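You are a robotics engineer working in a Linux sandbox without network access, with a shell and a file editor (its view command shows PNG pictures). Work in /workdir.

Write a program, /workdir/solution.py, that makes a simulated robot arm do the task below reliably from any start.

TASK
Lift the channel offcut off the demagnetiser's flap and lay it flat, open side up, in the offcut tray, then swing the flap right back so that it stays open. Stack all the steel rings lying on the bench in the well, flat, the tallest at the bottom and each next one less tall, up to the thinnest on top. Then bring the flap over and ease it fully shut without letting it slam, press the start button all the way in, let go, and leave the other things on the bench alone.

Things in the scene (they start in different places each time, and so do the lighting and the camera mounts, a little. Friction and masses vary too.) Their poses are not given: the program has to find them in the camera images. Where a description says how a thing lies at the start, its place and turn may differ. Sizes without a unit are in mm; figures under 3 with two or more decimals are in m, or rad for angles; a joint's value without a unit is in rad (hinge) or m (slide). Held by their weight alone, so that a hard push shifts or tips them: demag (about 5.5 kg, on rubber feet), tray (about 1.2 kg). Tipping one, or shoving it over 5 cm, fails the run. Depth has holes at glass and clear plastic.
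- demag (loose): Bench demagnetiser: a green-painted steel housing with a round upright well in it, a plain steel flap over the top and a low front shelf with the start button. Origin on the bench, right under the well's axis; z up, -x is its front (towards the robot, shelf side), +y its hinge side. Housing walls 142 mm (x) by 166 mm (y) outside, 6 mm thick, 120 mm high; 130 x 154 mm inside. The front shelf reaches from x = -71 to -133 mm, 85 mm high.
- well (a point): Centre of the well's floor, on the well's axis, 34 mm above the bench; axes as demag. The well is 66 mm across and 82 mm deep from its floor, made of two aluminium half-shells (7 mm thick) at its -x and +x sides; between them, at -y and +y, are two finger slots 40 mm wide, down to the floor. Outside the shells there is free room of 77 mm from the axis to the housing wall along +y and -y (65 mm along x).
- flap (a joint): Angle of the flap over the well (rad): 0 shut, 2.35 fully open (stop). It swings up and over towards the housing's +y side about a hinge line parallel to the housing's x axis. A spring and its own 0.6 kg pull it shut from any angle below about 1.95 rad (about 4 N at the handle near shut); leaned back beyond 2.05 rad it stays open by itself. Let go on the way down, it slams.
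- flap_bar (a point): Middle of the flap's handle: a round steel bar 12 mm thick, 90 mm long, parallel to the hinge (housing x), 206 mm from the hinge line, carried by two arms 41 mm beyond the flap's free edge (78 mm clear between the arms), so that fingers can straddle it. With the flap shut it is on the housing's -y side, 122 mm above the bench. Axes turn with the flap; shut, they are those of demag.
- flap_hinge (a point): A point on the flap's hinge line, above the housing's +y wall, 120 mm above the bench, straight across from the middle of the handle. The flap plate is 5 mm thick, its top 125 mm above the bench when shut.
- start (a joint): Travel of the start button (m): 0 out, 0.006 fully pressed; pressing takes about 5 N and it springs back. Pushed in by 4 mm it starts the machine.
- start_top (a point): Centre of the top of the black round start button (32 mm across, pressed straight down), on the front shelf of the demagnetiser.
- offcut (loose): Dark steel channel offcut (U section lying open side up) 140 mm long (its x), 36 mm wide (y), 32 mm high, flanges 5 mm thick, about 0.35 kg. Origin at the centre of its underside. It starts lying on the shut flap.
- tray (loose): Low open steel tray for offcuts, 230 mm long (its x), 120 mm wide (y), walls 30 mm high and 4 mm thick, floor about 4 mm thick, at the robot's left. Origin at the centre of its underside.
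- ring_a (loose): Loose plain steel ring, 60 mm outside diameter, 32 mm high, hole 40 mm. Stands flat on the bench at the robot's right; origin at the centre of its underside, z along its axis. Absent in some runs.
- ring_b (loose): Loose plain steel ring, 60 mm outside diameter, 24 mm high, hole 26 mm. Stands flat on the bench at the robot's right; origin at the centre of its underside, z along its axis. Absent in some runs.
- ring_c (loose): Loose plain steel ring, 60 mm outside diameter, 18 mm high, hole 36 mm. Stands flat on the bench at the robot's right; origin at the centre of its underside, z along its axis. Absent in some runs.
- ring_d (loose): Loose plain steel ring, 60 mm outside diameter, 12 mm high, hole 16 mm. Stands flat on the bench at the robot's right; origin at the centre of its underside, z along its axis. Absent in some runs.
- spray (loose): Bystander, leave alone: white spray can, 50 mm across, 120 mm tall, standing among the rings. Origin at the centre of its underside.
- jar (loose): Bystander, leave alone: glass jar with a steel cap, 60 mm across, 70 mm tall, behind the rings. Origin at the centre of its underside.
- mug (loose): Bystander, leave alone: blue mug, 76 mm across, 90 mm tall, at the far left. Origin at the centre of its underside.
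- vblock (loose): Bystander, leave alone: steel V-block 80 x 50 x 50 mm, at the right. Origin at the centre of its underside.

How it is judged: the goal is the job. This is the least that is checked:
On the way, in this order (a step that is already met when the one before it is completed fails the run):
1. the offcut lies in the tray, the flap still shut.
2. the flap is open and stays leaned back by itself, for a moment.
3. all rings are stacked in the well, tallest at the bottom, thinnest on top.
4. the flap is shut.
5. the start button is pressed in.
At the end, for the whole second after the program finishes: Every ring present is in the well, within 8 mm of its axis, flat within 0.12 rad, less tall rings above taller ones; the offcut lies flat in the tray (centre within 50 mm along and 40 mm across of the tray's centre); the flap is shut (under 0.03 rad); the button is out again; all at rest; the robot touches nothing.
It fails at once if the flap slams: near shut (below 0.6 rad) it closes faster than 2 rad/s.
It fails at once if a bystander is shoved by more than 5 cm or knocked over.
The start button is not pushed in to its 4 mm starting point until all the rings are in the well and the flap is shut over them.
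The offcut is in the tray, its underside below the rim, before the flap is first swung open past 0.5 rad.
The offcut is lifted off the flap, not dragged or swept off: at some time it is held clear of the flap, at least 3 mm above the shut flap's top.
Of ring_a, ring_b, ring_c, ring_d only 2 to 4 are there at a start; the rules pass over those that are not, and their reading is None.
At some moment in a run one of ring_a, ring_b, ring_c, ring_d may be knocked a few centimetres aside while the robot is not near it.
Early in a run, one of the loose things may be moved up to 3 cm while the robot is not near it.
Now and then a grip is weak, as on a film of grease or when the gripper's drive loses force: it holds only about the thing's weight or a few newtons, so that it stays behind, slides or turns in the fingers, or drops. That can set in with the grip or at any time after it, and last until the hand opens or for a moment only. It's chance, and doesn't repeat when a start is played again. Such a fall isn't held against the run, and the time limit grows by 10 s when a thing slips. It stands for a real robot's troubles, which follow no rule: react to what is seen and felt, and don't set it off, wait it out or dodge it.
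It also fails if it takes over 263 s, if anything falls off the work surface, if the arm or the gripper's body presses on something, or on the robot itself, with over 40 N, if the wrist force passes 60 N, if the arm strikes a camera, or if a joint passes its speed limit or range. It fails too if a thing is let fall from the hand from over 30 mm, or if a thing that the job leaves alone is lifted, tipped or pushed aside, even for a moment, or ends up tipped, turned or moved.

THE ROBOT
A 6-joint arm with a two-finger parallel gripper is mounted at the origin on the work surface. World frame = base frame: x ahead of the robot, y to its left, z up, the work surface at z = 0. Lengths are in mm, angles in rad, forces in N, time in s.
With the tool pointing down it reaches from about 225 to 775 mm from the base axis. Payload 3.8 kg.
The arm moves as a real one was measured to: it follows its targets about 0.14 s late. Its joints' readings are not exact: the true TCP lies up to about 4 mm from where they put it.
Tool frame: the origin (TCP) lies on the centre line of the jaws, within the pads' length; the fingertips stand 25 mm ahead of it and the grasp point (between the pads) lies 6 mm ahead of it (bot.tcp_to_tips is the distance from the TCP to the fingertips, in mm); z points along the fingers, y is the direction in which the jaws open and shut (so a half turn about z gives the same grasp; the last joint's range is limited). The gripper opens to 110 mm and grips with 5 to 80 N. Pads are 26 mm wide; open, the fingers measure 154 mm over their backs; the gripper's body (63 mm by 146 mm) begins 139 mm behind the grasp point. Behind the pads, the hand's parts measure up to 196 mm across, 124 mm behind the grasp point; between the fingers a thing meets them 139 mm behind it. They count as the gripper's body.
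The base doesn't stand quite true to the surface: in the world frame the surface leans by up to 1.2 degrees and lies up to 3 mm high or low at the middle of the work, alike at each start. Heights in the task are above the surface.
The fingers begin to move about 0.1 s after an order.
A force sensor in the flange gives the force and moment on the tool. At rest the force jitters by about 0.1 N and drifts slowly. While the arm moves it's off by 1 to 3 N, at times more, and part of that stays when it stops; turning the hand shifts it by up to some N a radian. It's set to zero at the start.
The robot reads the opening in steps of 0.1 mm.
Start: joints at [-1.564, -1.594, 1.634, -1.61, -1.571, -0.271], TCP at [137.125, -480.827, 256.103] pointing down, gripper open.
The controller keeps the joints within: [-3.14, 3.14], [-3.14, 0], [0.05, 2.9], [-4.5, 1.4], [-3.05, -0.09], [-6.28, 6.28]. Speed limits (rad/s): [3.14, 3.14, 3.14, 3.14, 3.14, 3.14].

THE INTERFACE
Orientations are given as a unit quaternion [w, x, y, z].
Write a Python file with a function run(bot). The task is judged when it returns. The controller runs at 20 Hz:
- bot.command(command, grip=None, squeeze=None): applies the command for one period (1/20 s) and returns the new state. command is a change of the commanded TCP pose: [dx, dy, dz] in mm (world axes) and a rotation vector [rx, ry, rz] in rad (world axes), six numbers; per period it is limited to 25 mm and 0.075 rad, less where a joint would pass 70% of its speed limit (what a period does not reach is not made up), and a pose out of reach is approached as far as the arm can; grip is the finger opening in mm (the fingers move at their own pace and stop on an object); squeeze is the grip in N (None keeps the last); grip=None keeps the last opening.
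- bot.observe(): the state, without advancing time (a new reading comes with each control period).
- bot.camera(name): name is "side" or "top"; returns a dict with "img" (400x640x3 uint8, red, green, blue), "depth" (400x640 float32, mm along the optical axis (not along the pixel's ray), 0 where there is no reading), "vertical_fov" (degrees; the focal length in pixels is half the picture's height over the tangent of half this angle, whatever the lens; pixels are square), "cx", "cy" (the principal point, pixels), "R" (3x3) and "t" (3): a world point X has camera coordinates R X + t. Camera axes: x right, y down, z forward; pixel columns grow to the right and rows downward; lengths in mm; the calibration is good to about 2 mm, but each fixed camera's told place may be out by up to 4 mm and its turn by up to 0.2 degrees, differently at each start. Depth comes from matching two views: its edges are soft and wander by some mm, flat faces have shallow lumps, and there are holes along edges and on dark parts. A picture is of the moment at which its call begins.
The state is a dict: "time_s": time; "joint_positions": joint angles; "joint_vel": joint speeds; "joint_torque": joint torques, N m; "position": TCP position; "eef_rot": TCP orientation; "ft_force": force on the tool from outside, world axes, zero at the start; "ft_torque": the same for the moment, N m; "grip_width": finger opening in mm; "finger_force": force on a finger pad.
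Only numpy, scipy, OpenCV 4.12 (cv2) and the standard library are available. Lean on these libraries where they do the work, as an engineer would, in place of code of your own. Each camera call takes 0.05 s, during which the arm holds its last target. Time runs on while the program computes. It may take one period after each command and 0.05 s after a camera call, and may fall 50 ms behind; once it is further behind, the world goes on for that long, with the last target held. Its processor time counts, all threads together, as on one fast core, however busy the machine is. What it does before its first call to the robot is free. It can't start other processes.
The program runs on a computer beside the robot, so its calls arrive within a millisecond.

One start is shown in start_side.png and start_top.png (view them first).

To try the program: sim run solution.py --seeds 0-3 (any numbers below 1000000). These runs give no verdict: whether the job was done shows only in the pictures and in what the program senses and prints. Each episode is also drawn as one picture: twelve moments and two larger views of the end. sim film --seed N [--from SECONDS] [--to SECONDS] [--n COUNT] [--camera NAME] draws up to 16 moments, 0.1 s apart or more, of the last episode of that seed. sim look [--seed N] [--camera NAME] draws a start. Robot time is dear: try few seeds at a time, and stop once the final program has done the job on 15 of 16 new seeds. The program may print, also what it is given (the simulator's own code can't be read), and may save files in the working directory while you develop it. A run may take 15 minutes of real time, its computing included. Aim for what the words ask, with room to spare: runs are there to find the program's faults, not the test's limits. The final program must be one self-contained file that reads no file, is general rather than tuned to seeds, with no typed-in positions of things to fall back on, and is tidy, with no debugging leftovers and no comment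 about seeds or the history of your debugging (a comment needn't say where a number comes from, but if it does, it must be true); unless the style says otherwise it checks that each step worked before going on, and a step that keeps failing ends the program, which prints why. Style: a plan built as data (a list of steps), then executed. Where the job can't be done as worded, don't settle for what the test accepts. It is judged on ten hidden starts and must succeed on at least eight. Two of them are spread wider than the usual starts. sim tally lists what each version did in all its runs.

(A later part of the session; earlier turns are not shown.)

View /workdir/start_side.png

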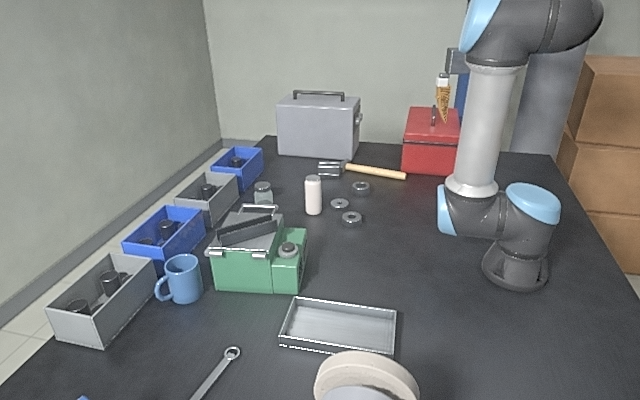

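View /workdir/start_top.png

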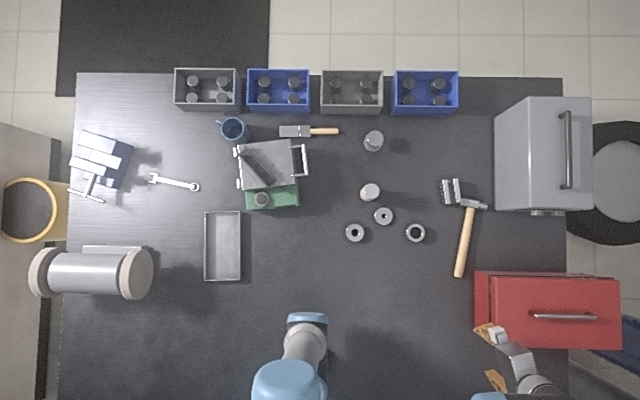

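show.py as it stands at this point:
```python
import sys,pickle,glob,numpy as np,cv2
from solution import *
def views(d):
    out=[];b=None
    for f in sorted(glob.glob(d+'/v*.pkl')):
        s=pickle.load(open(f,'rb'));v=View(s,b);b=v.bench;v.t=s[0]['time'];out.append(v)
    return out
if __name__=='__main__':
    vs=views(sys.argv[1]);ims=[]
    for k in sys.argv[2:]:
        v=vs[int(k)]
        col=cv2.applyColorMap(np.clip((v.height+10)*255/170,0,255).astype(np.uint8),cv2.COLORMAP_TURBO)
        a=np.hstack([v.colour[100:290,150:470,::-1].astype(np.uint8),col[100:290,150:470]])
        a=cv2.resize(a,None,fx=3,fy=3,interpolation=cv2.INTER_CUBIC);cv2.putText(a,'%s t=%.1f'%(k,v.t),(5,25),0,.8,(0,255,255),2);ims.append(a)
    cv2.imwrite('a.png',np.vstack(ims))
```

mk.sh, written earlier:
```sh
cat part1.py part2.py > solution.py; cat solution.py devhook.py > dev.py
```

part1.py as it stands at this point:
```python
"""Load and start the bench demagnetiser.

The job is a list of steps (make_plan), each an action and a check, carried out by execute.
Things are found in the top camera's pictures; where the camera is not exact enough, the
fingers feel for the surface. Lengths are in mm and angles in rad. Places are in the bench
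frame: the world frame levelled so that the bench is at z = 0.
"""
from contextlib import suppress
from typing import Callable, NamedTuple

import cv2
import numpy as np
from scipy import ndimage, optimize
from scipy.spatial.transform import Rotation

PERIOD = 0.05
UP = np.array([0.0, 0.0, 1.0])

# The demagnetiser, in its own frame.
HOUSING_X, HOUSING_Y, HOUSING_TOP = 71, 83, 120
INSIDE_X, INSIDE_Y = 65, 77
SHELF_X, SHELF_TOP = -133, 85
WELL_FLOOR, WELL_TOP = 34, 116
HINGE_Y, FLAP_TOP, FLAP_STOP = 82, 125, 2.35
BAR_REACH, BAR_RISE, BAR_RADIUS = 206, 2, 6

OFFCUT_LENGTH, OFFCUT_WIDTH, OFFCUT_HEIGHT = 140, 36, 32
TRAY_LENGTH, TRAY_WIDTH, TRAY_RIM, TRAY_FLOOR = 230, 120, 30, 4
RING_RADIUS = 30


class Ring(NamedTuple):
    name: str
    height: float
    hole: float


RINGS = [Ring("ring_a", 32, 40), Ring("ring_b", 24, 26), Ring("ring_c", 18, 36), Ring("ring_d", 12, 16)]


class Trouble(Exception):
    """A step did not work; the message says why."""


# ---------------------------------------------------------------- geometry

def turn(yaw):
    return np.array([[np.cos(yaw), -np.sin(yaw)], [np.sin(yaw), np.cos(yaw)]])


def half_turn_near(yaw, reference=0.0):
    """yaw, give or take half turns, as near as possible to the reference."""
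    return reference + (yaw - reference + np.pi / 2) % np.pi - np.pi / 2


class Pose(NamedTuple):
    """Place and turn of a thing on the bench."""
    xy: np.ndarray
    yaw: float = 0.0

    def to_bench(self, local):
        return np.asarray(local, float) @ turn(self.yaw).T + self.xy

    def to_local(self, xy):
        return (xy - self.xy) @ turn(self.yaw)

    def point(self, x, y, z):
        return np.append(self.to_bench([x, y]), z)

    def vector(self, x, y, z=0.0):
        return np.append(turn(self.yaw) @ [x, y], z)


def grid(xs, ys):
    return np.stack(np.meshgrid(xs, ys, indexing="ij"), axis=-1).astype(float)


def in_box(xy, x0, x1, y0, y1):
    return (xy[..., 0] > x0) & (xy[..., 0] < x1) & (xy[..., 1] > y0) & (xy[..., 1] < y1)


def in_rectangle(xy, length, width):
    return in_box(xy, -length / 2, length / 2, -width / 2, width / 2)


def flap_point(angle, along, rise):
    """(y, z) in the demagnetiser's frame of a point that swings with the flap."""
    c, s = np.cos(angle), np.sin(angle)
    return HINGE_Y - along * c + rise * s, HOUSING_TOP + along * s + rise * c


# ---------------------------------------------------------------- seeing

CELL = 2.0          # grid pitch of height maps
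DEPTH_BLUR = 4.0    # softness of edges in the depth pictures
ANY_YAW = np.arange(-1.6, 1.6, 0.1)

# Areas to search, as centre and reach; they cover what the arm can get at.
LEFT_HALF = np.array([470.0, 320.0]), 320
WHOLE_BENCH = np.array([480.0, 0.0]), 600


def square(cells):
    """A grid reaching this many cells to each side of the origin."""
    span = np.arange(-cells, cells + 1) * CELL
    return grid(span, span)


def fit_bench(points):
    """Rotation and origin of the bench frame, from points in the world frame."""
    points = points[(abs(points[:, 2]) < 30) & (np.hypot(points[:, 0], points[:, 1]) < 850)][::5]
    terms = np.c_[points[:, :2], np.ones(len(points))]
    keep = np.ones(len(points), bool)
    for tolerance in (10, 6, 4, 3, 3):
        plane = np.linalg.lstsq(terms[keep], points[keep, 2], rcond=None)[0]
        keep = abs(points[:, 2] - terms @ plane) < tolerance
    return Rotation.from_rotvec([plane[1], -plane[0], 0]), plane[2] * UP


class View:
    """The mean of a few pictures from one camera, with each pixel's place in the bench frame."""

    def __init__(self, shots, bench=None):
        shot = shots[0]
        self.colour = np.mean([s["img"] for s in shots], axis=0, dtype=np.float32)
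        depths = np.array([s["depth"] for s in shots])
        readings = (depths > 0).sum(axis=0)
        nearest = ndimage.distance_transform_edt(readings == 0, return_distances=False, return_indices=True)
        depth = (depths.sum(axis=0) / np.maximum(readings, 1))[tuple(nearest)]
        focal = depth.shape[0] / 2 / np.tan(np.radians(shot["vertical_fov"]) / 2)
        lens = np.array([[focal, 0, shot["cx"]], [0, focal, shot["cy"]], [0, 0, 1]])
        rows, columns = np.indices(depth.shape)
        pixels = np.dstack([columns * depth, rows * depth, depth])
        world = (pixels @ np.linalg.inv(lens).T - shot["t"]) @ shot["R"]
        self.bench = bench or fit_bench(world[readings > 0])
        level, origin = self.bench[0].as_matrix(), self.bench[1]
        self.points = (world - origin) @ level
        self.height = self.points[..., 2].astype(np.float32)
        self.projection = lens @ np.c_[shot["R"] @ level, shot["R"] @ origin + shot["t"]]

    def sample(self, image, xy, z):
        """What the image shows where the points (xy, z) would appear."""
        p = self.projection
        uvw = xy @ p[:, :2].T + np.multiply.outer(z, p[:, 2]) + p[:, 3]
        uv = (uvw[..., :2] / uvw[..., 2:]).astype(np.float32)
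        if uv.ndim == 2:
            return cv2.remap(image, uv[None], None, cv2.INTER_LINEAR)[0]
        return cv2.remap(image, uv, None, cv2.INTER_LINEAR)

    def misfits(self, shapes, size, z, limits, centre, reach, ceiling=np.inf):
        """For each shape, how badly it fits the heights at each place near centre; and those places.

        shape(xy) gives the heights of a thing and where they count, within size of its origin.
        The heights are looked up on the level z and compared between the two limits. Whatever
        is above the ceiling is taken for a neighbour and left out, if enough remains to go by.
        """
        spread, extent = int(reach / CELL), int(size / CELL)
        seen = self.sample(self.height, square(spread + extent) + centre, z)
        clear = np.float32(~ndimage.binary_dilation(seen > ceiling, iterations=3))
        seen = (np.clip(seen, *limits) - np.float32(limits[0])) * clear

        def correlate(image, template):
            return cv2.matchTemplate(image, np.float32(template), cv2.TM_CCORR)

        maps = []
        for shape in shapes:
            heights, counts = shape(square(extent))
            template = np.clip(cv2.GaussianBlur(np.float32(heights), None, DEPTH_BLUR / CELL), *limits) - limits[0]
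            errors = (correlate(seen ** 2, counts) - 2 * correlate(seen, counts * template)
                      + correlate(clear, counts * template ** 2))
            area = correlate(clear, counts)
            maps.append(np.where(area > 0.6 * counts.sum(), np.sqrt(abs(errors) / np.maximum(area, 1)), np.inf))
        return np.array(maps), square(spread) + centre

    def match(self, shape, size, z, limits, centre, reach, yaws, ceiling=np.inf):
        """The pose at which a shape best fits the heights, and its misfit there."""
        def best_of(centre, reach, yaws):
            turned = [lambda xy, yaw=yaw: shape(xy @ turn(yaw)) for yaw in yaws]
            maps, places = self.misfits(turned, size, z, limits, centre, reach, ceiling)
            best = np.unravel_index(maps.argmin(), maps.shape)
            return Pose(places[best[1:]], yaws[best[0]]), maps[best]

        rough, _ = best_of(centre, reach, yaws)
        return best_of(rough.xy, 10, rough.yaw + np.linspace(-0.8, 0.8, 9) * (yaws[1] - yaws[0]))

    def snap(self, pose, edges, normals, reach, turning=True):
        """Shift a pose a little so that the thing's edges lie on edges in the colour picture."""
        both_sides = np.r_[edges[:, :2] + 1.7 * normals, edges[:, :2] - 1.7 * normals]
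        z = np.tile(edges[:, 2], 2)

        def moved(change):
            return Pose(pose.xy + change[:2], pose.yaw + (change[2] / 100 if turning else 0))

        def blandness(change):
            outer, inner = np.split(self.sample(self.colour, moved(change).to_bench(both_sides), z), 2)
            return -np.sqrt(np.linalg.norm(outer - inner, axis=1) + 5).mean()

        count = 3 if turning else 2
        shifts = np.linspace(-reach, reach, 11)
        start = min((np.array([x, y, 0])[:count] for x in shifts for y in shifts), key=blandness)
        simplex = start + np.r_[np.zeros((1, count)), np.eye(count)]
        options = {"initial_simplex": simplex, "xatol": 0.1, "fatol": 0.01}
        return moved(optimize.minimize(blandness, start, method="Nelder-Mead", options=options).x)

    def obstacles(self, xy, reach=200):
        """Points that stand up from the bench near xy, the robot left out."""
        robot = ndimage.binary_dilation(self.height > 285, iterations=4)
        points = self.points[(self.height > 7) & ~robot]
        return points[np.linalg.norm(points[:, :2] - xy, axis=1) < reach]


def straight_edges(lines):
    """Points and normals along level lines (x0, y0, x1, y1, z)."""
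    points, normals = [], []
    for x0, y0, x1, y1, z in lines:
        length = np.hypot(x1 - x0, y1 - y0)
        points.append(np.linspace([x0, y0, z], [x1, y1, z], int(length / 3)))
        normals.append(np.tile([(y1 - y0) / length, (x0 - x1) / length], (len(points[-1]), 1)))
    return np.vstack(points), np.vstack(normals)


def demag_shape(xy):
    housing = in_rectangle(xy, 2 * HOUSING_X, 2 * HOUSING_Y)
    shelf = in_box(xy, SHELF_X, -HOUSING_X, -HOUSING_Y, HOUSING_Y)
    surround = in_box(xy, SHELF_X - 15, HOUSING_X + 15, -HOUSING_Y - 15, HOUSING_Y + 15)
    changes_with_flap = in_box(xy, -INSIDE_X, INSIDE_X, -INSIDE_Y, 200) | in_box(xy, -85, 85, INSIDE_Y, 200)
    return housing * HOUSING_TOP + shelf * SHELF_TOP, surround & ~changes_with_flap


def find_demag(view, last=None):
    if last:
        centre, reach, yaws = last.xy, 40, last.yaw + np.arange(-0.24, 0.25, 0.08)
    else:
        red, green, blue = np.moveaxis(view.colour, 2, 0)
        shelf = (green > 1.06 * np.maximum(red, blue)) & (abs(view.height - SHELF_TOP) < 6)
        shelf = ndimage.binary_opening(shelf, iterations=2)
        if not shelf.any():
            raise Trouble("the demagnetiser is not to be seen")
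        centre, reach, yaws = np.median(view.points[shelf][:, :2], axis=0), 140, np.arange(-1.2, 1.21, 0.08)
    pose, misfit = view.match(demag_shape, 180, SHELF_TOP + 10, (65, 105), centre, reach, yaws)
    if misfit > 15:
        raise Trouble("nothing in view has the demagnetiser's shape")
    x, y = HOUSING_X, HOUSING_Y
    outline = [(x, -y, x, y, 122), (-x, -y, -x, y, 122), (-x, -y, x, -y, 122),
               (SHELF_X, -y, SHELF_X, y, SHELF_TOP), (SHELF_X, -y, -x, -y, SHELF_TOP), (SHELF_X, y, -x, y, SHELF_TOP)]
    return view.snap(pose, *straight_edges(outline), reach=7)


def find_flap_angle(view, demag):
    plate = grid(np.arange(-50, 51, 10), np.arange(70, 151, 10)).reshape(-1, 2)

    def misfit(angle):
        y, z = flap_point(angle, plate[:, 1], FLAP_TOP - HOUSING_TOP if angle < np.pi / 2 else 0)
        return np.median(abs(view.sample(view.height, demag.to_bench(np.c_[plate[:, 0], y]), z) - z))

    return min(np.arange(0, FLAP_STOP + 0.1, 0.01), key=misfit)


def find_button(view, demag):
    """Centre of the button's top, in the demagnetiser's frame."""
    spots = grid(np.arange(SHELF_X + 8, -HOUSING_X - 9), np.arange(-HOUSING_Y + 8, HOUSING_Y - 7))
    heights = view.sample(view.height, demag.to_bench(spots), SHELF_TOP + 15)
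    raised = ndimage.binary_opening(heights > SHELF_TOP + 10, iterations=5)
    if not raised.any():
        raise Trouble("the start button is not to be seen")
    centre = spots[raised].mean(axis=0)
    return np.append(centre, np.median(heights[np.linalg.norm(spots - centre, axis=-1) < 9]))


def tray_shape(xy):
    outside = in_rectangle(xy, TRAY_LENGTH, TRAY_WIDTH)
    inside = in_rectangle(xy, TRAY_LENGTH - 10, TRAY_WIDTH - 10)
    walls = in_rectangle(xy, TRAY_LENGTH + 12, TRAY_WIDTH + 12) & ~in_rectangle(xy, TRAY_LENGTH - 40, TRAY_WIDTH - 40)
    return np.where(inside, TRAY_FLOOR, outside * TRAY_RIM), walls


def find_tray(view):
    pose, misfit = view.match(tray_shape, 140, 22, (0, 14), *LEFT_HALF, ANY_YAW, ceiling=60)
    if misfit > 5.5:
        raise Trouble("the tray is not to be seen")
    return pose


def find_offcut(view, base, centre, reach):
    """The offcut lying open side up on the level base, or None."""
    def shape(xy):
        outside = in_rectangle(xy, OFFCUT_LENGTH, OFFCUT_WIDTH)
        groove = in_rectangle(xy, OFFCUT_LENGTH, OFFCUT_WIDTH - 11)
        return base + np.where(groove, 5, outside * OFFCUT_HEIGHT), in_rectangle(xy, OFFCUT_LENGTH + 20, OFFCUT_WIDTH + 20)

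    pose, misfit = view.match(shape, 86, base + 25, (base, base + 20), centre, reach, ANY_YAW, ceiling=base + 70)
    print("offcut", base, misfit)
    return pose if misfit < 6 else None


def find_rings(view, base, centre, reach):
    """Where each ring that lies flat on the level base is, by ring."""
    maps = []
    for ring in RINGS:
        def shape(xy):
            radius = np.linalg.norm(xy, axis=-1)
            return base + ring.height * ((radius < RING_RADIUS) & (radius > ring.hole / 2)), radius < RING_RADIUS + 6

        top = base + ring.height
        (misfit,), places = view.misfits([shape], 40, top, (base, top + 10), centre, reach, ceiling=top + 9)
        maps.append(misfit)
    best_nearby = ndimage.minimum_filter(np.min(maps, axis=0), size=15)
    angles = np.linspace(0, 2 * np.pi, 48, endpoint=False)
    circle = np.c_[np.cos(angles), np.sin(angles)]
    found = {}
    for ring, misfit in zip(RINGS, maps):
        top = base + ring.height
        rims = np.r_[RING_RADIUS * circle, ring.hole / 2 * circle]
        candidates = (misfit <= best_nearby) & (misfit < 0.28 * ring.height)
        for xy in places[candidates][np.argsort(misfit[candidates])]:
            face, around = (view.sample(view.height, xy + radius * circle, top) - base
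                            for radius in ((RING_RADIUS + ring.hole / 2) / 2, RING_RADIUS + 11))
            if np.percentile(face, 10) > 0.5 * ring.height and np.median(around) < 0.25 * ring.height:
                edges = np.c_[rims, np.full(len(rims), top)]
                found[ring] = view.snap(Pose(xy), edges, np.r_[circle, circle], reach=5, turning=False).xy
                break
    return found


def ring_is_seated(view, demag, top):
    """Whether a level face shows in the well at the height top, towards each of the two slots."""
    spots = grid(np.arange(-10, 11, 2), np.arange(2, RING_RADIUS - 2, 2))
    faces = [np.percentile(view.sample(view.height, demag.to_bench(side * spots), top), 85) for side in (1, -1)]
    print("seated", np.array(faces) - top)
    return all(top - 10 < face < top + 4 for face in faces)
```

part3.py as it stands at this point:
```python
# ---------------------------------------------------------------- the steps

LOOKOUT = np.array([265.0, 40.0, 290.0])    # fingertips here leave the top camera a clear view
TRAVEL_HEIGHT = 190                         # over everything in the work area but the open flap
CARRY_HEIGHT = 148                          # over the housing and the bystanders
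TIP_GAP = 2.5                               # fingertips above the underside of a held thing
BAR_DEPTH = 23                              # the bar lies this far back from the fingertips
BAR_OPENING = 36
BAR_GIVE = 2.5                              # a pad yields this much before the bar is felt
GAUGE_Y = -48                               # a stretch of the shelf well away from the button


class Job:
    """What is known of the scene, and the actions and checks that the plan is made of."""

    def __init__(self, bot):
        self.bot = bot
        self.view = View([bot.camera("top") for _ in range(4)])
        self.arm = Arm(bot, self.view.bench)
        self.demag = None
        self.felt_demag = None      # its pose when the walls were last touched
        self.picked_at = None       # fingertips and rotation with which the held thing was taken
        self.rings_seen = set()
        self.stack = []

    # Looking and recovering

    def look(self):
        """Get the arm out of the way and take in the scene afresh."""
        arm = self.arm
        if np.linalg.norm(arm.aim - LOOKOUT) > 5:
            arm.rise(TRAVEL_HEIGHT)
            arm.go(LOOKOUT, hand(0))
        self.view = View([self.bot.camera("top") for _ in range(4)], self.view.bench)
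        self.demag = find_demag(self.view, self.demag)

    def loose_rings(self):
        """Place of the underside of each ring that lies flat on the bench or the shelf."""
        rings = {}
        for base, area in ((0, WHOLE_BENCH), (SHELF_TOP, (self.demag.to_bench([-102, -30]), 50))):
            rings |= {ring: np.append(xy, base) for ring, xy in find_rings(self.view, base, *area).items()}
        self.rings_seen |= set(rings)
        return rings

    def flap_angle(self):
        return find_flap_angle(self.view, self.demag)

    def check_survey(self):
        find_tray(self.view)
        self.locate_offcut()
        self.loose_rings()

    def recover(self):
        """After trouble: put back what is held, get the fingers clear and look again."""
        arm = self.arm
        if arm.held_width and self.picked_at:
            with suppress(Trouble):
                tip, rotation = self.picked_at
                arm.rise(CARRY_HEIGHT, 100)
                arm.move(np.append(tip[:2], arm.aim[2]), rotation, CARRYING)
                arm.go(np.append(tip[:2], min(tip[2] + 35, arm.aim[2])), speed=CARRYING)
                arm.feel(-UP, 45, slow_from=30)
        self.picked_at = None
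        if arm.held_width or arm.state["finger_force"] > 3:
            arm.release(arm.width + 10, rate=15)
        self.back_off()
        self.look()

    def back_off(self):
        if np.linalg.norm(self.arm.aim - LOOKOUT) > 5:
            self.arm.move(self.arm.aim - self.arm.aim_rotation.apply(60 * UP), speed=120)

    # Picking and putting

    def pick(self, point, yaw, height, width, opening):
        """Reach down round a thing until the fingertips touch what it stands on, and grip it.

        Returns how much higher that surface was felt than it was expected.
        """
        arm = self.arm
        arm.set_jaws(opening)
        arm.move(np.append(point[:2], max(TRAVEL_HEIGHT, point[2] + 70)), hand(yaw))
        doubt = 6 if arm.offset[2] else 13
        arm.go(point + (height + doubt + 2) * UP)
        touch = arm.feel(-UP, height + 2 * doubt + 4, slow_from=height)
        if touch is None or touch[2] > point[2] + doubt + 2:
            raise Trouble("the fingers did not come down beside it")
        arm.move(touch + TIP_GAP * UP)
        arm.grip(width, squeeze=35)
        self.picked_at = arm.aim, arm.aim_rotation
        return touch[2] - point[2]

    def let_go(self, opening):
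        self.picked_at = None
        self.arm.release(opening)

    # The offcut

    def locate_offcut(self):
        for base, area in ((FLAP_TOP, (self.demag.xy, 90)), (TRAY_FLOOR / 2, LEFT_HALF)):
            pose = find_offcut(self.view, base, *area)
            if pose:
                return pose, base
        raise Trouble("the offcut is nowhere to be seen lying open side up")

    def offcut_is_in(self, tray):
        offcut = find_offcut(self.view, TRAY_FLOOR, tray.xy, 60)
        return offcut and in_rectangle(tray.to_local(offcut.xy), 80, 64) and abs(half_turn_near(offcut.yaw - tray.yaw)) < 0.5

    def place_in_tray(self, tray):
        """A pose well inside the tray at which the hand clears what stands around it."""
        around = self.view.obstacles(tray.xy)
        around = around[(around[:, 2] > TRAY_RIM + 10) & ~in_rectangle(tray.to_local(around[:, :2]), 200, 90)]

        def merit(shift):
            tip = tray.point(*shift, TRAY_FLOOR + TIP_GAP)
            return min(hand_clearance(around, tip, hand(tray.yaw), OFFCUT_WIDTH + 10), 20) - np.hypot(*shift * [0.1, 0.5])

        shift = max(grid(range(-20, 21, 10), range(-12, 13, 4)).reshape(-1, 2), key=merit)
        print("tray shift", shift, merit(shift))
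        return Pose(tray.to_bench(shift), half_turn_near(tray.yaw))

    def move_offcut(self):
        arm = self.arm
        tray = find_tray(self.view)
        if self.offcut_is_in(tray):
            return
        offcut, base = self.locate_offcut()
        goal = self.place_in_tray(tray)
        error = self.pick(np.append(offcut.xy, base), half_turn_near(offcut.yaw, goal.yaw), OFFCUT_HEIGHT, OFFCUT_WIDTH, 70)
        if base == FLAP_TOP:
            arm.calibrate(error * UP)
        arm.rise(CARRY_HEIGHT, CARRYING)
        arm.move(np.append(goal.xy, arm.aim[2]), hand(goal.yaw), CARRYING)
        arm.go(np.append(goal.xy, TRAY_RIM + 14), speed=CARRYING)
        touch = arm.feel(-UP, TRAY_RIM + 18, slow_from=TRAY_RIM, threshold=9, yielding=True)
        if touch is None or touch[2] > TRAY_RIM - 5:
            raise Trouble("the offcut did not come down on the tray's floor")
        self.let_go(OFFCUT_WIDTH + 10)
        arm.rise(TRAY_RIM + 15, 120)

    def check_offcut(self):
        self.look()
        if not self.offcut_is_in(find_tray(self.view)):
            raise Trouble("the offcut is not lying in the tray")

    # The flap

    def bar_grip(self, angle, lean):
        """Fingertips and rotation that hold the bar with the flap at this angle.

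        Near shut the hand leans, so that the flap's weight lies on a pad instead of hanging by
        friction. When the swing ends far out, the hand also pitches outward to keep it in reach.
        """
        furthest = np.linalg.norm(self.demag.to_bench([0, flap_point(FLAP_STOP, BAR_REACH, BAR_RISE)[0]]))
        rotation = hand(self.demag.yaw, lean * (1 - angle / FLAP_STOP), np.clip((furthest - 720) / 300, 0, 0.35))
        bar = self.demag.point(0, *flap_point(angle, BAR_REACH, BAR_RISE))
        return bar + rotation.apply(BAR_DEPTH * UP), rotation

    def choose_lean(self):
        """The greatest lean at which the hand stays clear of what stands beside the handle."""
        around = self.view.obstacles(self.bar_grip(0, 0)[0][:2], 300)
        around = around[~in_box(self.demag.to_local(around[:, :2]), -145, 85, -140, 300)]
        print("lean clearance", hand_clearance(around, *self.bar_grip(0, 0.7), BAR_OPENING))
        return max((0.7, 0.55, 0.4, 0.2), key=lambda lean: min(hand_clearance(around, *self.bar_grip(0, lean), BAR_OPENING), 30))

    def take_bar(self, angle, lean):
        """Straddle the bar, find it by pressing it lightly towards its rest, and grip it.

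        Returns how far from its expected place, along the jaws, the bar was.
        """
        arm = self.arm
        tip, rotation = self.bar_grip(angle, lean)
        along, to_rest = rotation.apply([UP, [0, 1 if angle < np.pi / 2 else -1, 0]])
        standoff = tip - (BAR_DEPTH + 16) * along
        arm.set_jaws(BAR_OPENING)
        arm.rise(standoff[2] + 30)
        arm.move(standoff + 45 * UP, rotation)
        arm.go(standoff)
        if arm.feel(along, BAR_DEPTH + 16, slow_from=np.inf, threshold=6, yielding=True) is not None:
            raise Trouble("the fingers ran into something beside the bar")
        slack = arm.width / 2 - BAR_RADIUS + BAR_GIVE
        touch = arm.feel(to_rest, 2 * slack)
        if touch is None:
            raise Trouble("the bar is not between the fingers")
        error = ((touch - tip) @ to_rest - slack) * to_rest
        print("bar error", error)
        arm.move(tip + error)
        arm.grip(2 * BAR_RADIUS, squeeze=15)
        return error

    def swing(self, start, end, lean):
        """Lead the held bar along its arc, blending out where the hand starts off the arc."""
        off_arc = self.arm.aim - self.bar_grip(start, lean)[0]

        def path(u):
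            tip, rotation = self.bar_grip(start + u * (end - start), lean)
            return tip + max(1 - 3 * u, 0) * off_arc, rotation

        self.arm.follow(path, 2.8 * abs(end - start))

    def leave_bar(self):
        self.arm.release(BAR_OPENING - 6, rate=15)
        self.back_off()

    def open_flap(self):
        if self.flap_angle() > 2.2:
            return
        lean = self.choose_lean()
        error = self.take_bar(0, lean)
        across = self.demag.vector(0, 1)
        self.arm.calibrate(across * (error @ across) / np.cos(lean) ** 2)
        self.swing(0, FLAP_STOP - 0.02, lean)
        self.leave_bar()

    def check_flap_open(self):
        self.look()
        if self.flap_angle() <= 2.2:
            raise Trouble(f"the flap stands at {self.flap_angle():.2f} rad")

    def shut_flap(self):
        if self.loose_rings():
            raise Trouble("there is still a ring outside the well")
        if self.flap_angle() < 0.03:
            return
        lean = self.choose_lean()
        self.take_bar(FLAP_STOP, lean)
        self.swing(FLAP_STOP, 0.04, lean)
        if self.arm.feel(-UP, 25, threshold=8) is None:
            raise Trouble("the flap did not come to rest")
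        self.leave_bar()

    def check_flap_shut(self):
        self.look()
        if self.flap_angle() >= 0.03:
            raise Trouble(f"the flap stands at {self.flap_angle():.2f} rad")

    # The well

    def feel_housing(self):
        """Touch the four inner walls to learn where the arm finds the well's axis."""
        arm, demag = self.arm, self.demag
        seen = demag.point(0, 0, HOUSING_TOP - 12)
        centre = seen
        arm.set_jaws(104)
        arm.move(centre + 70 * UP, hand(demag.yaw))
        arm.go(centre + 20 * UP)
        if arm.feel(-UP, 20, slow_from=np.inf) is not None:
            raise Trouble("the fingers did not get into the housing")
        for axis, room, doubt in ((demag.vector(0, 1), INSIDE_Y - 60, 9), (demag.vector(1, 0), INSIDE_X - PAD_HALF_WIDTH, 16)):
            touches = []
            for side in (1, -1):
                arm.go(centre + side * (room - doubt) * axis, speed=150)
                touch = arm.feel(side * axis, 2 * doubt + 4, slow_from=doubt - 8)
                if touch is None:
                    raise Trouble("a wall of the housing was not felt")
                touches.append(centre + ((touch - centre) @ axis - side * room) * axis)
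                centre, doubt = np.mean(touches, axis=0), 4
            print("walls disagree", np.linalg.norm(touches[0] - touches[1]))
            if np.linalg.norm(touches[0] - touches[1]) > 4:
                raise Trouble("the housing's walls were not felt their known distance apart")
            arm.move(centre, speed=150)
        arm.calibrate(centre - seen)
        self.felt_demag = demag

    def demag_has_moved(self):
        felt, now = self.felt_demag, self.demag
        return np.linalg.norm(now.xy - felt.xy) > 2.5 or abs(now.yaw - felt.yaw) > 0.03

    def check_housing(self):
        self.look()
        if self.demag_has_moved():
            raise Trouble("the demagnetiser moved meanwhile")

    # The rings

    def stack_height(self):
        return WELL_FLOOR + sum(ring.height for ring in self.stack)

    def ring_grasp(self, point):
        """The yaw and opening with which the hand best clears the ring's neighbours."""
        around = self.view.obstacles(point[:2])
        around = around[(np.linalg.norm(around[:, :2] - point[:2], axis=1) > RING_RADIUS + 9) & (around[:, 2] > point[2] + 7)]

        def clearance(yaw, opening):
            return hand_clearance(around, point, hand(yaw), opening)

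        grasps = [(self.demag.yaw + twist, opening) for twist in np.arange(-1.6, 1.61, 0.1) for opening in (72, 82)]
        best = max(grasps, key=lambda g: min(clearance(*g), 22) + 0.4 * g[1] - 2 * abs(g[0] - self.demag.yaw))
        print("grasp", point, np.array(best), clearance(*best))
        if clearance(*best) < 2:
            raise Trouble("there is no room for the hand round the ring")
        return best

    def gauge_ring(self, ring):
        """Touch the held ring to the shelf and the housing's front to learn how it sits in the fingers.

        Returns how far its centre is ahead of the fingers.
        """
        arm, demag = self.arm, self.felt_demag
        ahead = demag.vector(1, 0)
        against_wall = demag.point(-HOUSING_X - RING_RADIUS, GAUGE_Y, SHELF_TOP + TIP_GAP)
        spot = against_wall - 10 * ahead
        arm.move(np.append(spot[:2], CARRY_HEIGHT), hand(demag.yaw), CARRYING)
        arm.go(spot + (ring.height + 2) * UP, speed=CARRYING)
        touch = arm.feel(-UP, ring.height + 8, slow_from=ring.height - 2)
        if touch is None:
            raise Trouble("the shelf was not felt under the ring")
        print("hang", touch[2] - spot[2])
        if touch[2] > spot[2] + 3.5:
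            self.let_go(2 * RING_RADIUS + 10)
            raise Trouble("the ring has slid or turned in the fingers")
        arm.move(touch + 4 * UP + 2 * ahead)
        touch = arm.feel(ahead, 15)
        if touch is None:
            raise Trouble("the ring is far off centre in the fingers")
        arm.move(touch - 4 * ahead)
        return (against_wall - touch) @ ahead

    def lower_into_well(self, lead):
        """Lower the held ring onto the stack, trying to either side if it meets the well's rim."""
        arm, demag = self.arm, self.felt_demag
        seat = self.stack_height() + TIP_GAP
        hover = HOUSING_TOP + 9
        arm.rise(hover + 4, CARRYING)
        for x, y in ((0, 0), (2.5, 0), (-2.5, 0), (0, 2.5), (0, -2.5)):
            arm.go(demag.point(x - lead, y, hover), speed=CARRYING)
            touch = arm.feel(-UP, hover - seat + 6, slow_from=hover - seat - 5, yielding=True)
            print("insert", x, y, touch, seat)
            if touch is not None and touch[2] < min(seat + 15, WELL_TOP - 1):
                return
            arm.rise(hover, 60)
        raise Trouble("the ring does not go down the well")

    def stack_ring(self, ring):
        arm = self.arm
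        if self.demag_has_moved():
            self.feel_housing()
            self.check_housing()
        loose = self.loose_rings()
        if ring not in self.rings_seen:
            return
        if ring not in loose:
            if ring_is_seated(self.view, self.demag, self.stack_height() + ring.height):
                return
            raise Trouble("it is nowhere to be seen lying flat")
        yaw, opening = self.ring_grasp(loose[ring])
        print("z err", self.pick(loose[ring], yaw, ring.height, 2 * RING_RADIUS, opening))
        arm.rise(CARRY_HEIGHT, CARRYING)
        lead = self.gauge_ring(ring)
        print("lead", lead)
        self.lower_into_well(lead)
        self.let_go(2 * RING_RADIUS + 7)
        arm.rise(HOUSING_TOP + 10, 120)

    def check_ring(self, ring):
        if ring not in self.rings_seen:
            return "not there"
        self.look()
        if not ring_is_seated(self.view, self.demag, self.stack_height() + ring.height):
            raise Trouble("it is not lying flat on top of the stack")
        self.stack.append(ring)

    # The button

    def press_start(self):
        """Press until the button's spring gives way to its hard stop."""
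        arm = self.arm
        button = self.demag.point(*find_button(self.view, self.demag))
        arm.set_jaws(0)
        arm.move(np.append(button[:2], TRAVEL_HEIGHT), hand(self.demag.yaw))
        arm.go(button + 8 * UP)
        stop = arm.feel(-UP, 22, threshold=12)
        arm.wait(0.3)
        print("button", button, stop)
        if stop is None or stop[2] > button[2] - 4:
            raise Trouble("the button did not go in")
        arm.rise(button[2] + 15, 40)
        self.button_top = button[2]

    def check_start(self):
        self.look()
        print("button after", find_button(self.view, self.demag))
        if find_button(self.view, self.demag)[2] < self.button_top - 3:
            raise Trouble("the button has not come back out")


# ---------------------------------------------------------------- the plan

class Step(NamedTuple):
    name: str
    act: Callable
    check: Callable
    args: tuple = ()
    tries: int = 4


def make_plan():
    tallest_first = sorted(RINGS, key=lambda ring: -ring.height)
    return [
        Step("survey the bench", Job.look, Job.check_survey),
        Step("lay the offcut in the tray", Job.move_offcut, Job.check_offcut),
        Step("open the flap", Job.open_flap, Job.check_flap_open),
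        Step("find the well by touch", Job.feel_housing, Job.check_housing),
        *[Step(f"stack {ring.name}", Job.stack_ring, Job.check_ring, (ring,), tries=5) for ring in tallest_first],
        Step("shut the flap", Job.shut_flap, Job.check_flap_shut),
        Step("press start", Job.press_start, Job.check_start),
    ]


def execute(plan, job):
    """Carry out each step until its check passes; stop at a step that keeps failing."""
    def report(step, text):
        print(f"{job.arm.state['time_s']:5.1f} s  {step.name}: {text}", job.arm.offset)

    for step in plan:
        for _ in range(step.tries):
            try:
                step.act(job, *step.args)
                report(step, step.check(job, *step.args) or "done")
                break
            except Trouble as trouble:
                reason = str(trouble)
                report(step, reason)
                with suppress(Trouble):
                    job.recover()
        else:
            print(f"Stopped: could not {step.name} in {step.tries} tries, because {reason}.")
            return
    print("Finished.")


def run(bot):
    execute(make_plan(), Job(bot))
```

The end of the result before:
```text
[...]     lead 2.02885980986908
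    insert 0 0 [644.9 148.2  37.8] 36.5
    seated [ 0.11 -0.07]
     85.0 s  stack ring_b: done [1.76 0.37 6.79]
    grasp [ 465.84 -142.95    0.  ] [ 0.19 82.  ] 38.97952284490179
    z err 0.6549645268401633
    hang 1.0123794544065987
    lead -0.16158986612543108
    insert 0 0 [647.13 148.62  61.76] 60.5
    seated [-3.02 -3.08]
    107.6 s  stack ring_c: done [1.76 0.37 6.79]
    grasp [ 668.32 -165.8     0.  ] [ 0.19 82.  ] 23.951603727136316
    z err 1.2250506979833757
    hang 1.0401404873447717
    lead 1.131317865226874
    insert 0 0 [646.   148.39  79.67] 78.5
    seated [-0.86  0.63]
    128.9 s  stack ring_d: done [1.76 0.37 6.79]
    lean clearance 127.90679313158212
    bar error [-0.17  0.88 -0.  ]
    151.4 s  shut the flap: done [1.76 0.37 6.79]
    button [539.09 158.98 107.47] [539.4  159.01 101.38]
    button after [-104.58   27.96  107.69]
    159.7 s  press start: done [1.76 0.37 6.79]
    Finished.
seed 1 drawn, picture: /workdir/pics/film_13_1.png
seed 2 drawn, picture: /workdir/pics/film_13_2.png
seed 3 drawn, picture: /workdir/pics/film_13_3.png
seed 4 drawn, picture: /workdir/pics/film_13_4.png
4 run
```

```bash
cd /workdir; python3 - <<'E'
s=open('part1.py').read()
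s=s.replace('''    pose, misfit = view.match(shape, 86, base + 25, (base, base + 20), centre, reach, ANY_YAW, ceiling=base + 70)
    print("offcut", base, misfit)
    return pose if misfit < 6 else None
''','''    z = base + 25
    pose, _ = view.match(shape, 86, z, (base, base + 20), centre, reach, ANY_YAW, ceiling=base + 70)
    lines = grid(np.arange(-55, 56, 5), np.arange(-32, 33, 2))
    heights = view.sample(view.height, pose.to_bench(lines), z) - base
    left, groove, right = heights[:, :14].max(axis=1), heights[:, 13:20].min(axis=1), heights[:, 19:].max(axis=1)
    flanges = np.minimum(left, right)
    print("offcut", base, np.percentile(flanges, 20), np.median(flanges - groove), np.median(heights[:, [0, -1]], axis=0))
    is_channel = np.percentile(flanges, 20) > 15 and np.median(flanges - groove) > 8
    return pose if is_channel and np.median(heights[:, [0, -1]], axis=0).min() < 10 else None
''')
open('part1.py','w').write(s)
s=open('part3.py').read()
s=s.replace('''        arm.move(touch - 4 * ahead)
        return (against_wall - touch) @ ahead
''','''        arm.move(touch - 4 * ahead)
        lead = (against_wall - touch) @ ahead
        if abs(lead) > 6.5:
            arm.feel(-UP, 8)
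            self.let_go(2 * RING_RADIUS + 10)
            raise Trouble("the ring is too far off centre for the fingers to fit the slots")
        return lead
''').replace('''        touch = arm.feel(ahead, 15)
        if touch is None:
            raise Trouble("the ring is far off centre in the fingers")''','''        touch = arm.feel(ahead, 22)
        if touch is None:
            raise Trouble("the housing was not felt ahead of the ring")''').replace('demag.point(x - lead, y, hover)','demag.point(x - 0.8 * lead, y, hover)').replace('''trying to either side if it meets the well's rim."""''','''trying to either side if it meets the well's rim.

        The ring's lead is shared out between its play in the well and the fingers' in the slots.
        """''')
open('part3.py','w').write(s)
E
sh mk.sh; python3 - <<'E'
from show import *
np.set_printoptions(precision=1,suppress=True,linewidth=200)
for r in ('598694293','603574327','623492985','810362489'):
    vs=views('data/run_'+r);d=find_demag(vs[1]);t=find_tray(vs[1])
    for v in vs[1:3]:
        print([bool(x) for x in (find_offcut(v,125,d.xy,90),find_offcut(v,4,t.xy,60),find_offcut(v,2,*LEFT_HALF))])
E
cat > inject.py <<'E'

# ---- fault injection: open the jaws briefly at chosen places
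_jobs = []
_init = Job.__init__
def _i(self, bot): _jobs.append(self); _init(self, bot)
Job.__init__ = _i
_cmd = _Spy.command
_st = {'left': 0}
def _c(s, c, grip=None, squeeze=None):
    j = _jobs[0]; a = j.arm
    if _st['left']:
        _st['left'] -= 1
        if _st['left'] == 0 and grip is None: grip = 0
    elif DROPS and a.held_width == DROPS[0][0] and j.picked_at:
        p = np.append(j.demag.to_local(a.tip[:2]), a.tip[2]); gone = np.linalg.norm(a.tip[:2] - j.picked_at[0][:2])
        if DROPS[0][1](p, gone):
            print('INJECT', a.state['time_s'], p); DROPS.pop(0); _st['left'] = 5; grip = a.width + 7
    return _cmd(s, c, grip, squeeze)
_Spy.command = _c
E
cat dev.py inject.py > inj.py; cat >> inj.py <<'E'
DROPS=[(36,lambda p,g:g>150),(60,lambda p,g:g>60),(60,lambda p,g:p[1]>-55 and p[2]<140),(60,lambda p,g:p[0]>-10 and abs(p[1])<10 and p[2]<100),(60,lambda p,g:p[0]>-70 and abs(p[1])<40)]
E
sim run inj.py --seeds 0,2 2>&1 | grep -v '^    offcut\|walls\|lean\|z err'
```

```text
offcut 125 20.154842 16.702423 [-0.1 -0.6]
offcut 4 0.2610797 2.044323 [-4.  -0.3]
offcut 2 2.1823816 2.1679325 [-2.3  1.7]
[True, False, False]
offcut 125 0.090931706 1.3111496 [-0.9 -0.1]
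offcut 4 24.404778 18.883003 [-0.8 -0.6]
offcut 2 26.189487 18.75576 [1.4 1.5]
[False, True, True]
offcut 125 21.519064 18.30629 [-0.5 -0.6]
offcut 4 0.63634396 2.4056127 [-2.1  0.6]
offcut 2 18.390896 20.0988 [122.8   2.3]
[True, False, True]
offcut 125 0.13023685 1.7386093 [-0.5 -4.1]
offcut 4 24.49908 19.549622 [ 0.4 -0.9]
offcut 2 18.346478 20.2793 [123.4   1.9]
[False, True, True]
offcut 125 25.003088 19.817596 [-0.8  0. ]
offcut 4 0.7272855 1.5358701 [-5.2  0.2]
offcut 2 3.09959 1.8101959 [-2.9  2.2]
[True, False, False]
offcut 125 0.24786836 2.0257492 [-0.1  0.1]
offcut 4 24.580637 19.74375 [ 0.1 -0.3]
offcut 2 26.975702 20.08171 [1.9 1.6]
[False, True, True]
offcut 125 22.435284 18.115479 [ 0.7 -0.4]
offcut 4 0.53276694 1.7132194 [ 0.  -3.4]
offcut 2 2.80742 2.7481573 [-2.   2.2]
[True, False, False]
offcut 125 0.6965454 1.992073 [ 0.3 -0.1]
offcut 4 25.081356 20.4892 [ 0.3 -0.5]
offcut 2 16.999868 17.141088 [-2.9  7.5]
[False, True, True]
seed 0: ran (47.34 s, 2.89 s of it while the program computed)
  peaks (forces smoothed over 0.04 s; joint_speed as a share of its limit): {'wrist_N': 18.86, 'joint_speed': 0.56}
  printed:
    data/run_859691683
      3.4 s  survey the bench: done [0. 0. 0.]
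    tray shift [0. 0.] 20.0
    INJECT 12.75 [-54.98 166.13 147.59]
     13.2 s  lay the offcut in the tray: it slipped out of the fingers [0.   0.   3.09]
    tray shift [0. 0.] 20.0
     23.1 s  lay the offcut in the tray: the fingers closed to 38.3 mm, not 36 mm [0.   0.   3.09]
    tray shift [0. 0.] 20.0
     44.5 s  lay the offcut in the tray: the offcut is not lying in the tray [0.   0.   3.09]
     44.5 s  lay the offcut in the tray: the offcut is nowhere to be seen lying open side up [0.   0.   3.09]
    Stopped: could not lay the offcut in the tray in 4 tries, because the offcut is nowhere to be seen lying open side up.
seed 2: ran (172.22 s, 3.52 s of it while the program computed)
  peaks (forces smoothed over 0.04 s; joint_speed as a share of its limit): {'wrist_N': 17.24, 'joint_speed': 0.57}
  printed:
    data/run_768759743
      3.4 s  survey the bench: done [0. 0. 0.]
    tray shift [0. 0.] 20.0
    INJECT 13.7083 [  1.48 168.55 147.61]
     14.2 s  lay the offcut in the tray: it slipped out of the fingers [ 0.    0.   -5.37]
     17.2 s  lay the offcut in the tray: done [ 0.    0.   -5.37]
    bar error [0.12 0.77 0.66]
     37.1 s  open the flap: done [ 0.21  1.32 -5.37]
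     52.1 s  find the well by touch: done [-1.53  1.24 -5.37]
    grasp [ 329.08 -370.94    0.  ] [ 1.14 82.  ] 21.137995669251502
    INJECT 61.4833 [ -97.82 -468.2   147.84]
     61.9 s  stack ring_a: it slipped out of the fingers [-1.53  1.24 -5.37]
    grasp [ 242.86 -186.      0.  ] [ 0.04 82.  ] 22.756428120346833
    INJECT 74.2833 [-111.38  -47.22  136.74]
     74.7 s  stack ring_a: it slipped out of the fingers [-1.53  1.24 -5.37]
    grasp [334.92 112.48   0.  ] [-0.07 82.  ] 14.306129863186186
    hang 0.9550649713485058
    lead 0.558823869352004
    INJECT 93.5917 [-0.54  0.19 99.59]
    INJECT 93.8917 [-0.35  0.23 94.42]
     94.3 s  stack ring_a: it slipped out of the fingers [-1.53  1.24 -5.37]
    seated [-4.27 -3.45]
    seated [-4.46 -3.27]
     97.1 s  stack ring_a: done [-1.53  1.24 -5.37]
    grasp [ 431.48 -209.28    0.  ] [-0.16 82.  ] 62.38651433137298
    hang 1.0394223741248823
    lead 1.2974528127945375
    insert 0 0 [508.77 139.31  69.46] 68.5
    seated [-1.25 -0.95]
    120.4 s  stack ring_b: done [-1.53  1.24 -5.37]
    grasp [563.25 -13.93   0.  ] [-0.87 82.  ] 25.376009760588815
    hang 0.8116962657881146
    lead 1.7976764388847946
    insert 0 0 [508.64 139.36  93.31] 92.5
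    seated [-3.05 -2.01]
    140.4 s  stack ring_c: done [-1.53  1.24 -5.37]
    140.4 s  stack ring_d: not there [-1.53  1.24 -5.37]
    bar error [ 0.27  1.66 -0.  ]
    162.5 s  shut the flap: done [-1.53  1.24 -5.37]
    button [409.94 182.56 108.46] [410.22 182.62 101.37]
    button after [-105.66   27.35  107.96]
    170.6 s  press start: done [-1.53  1.24 -5.37]
    Finished.
seed 0 drawn, picture: /workdir/pics/film_15_0.png
seed 2 drawn, picture: /workdir/pics/film_15_2.png
2 run
```

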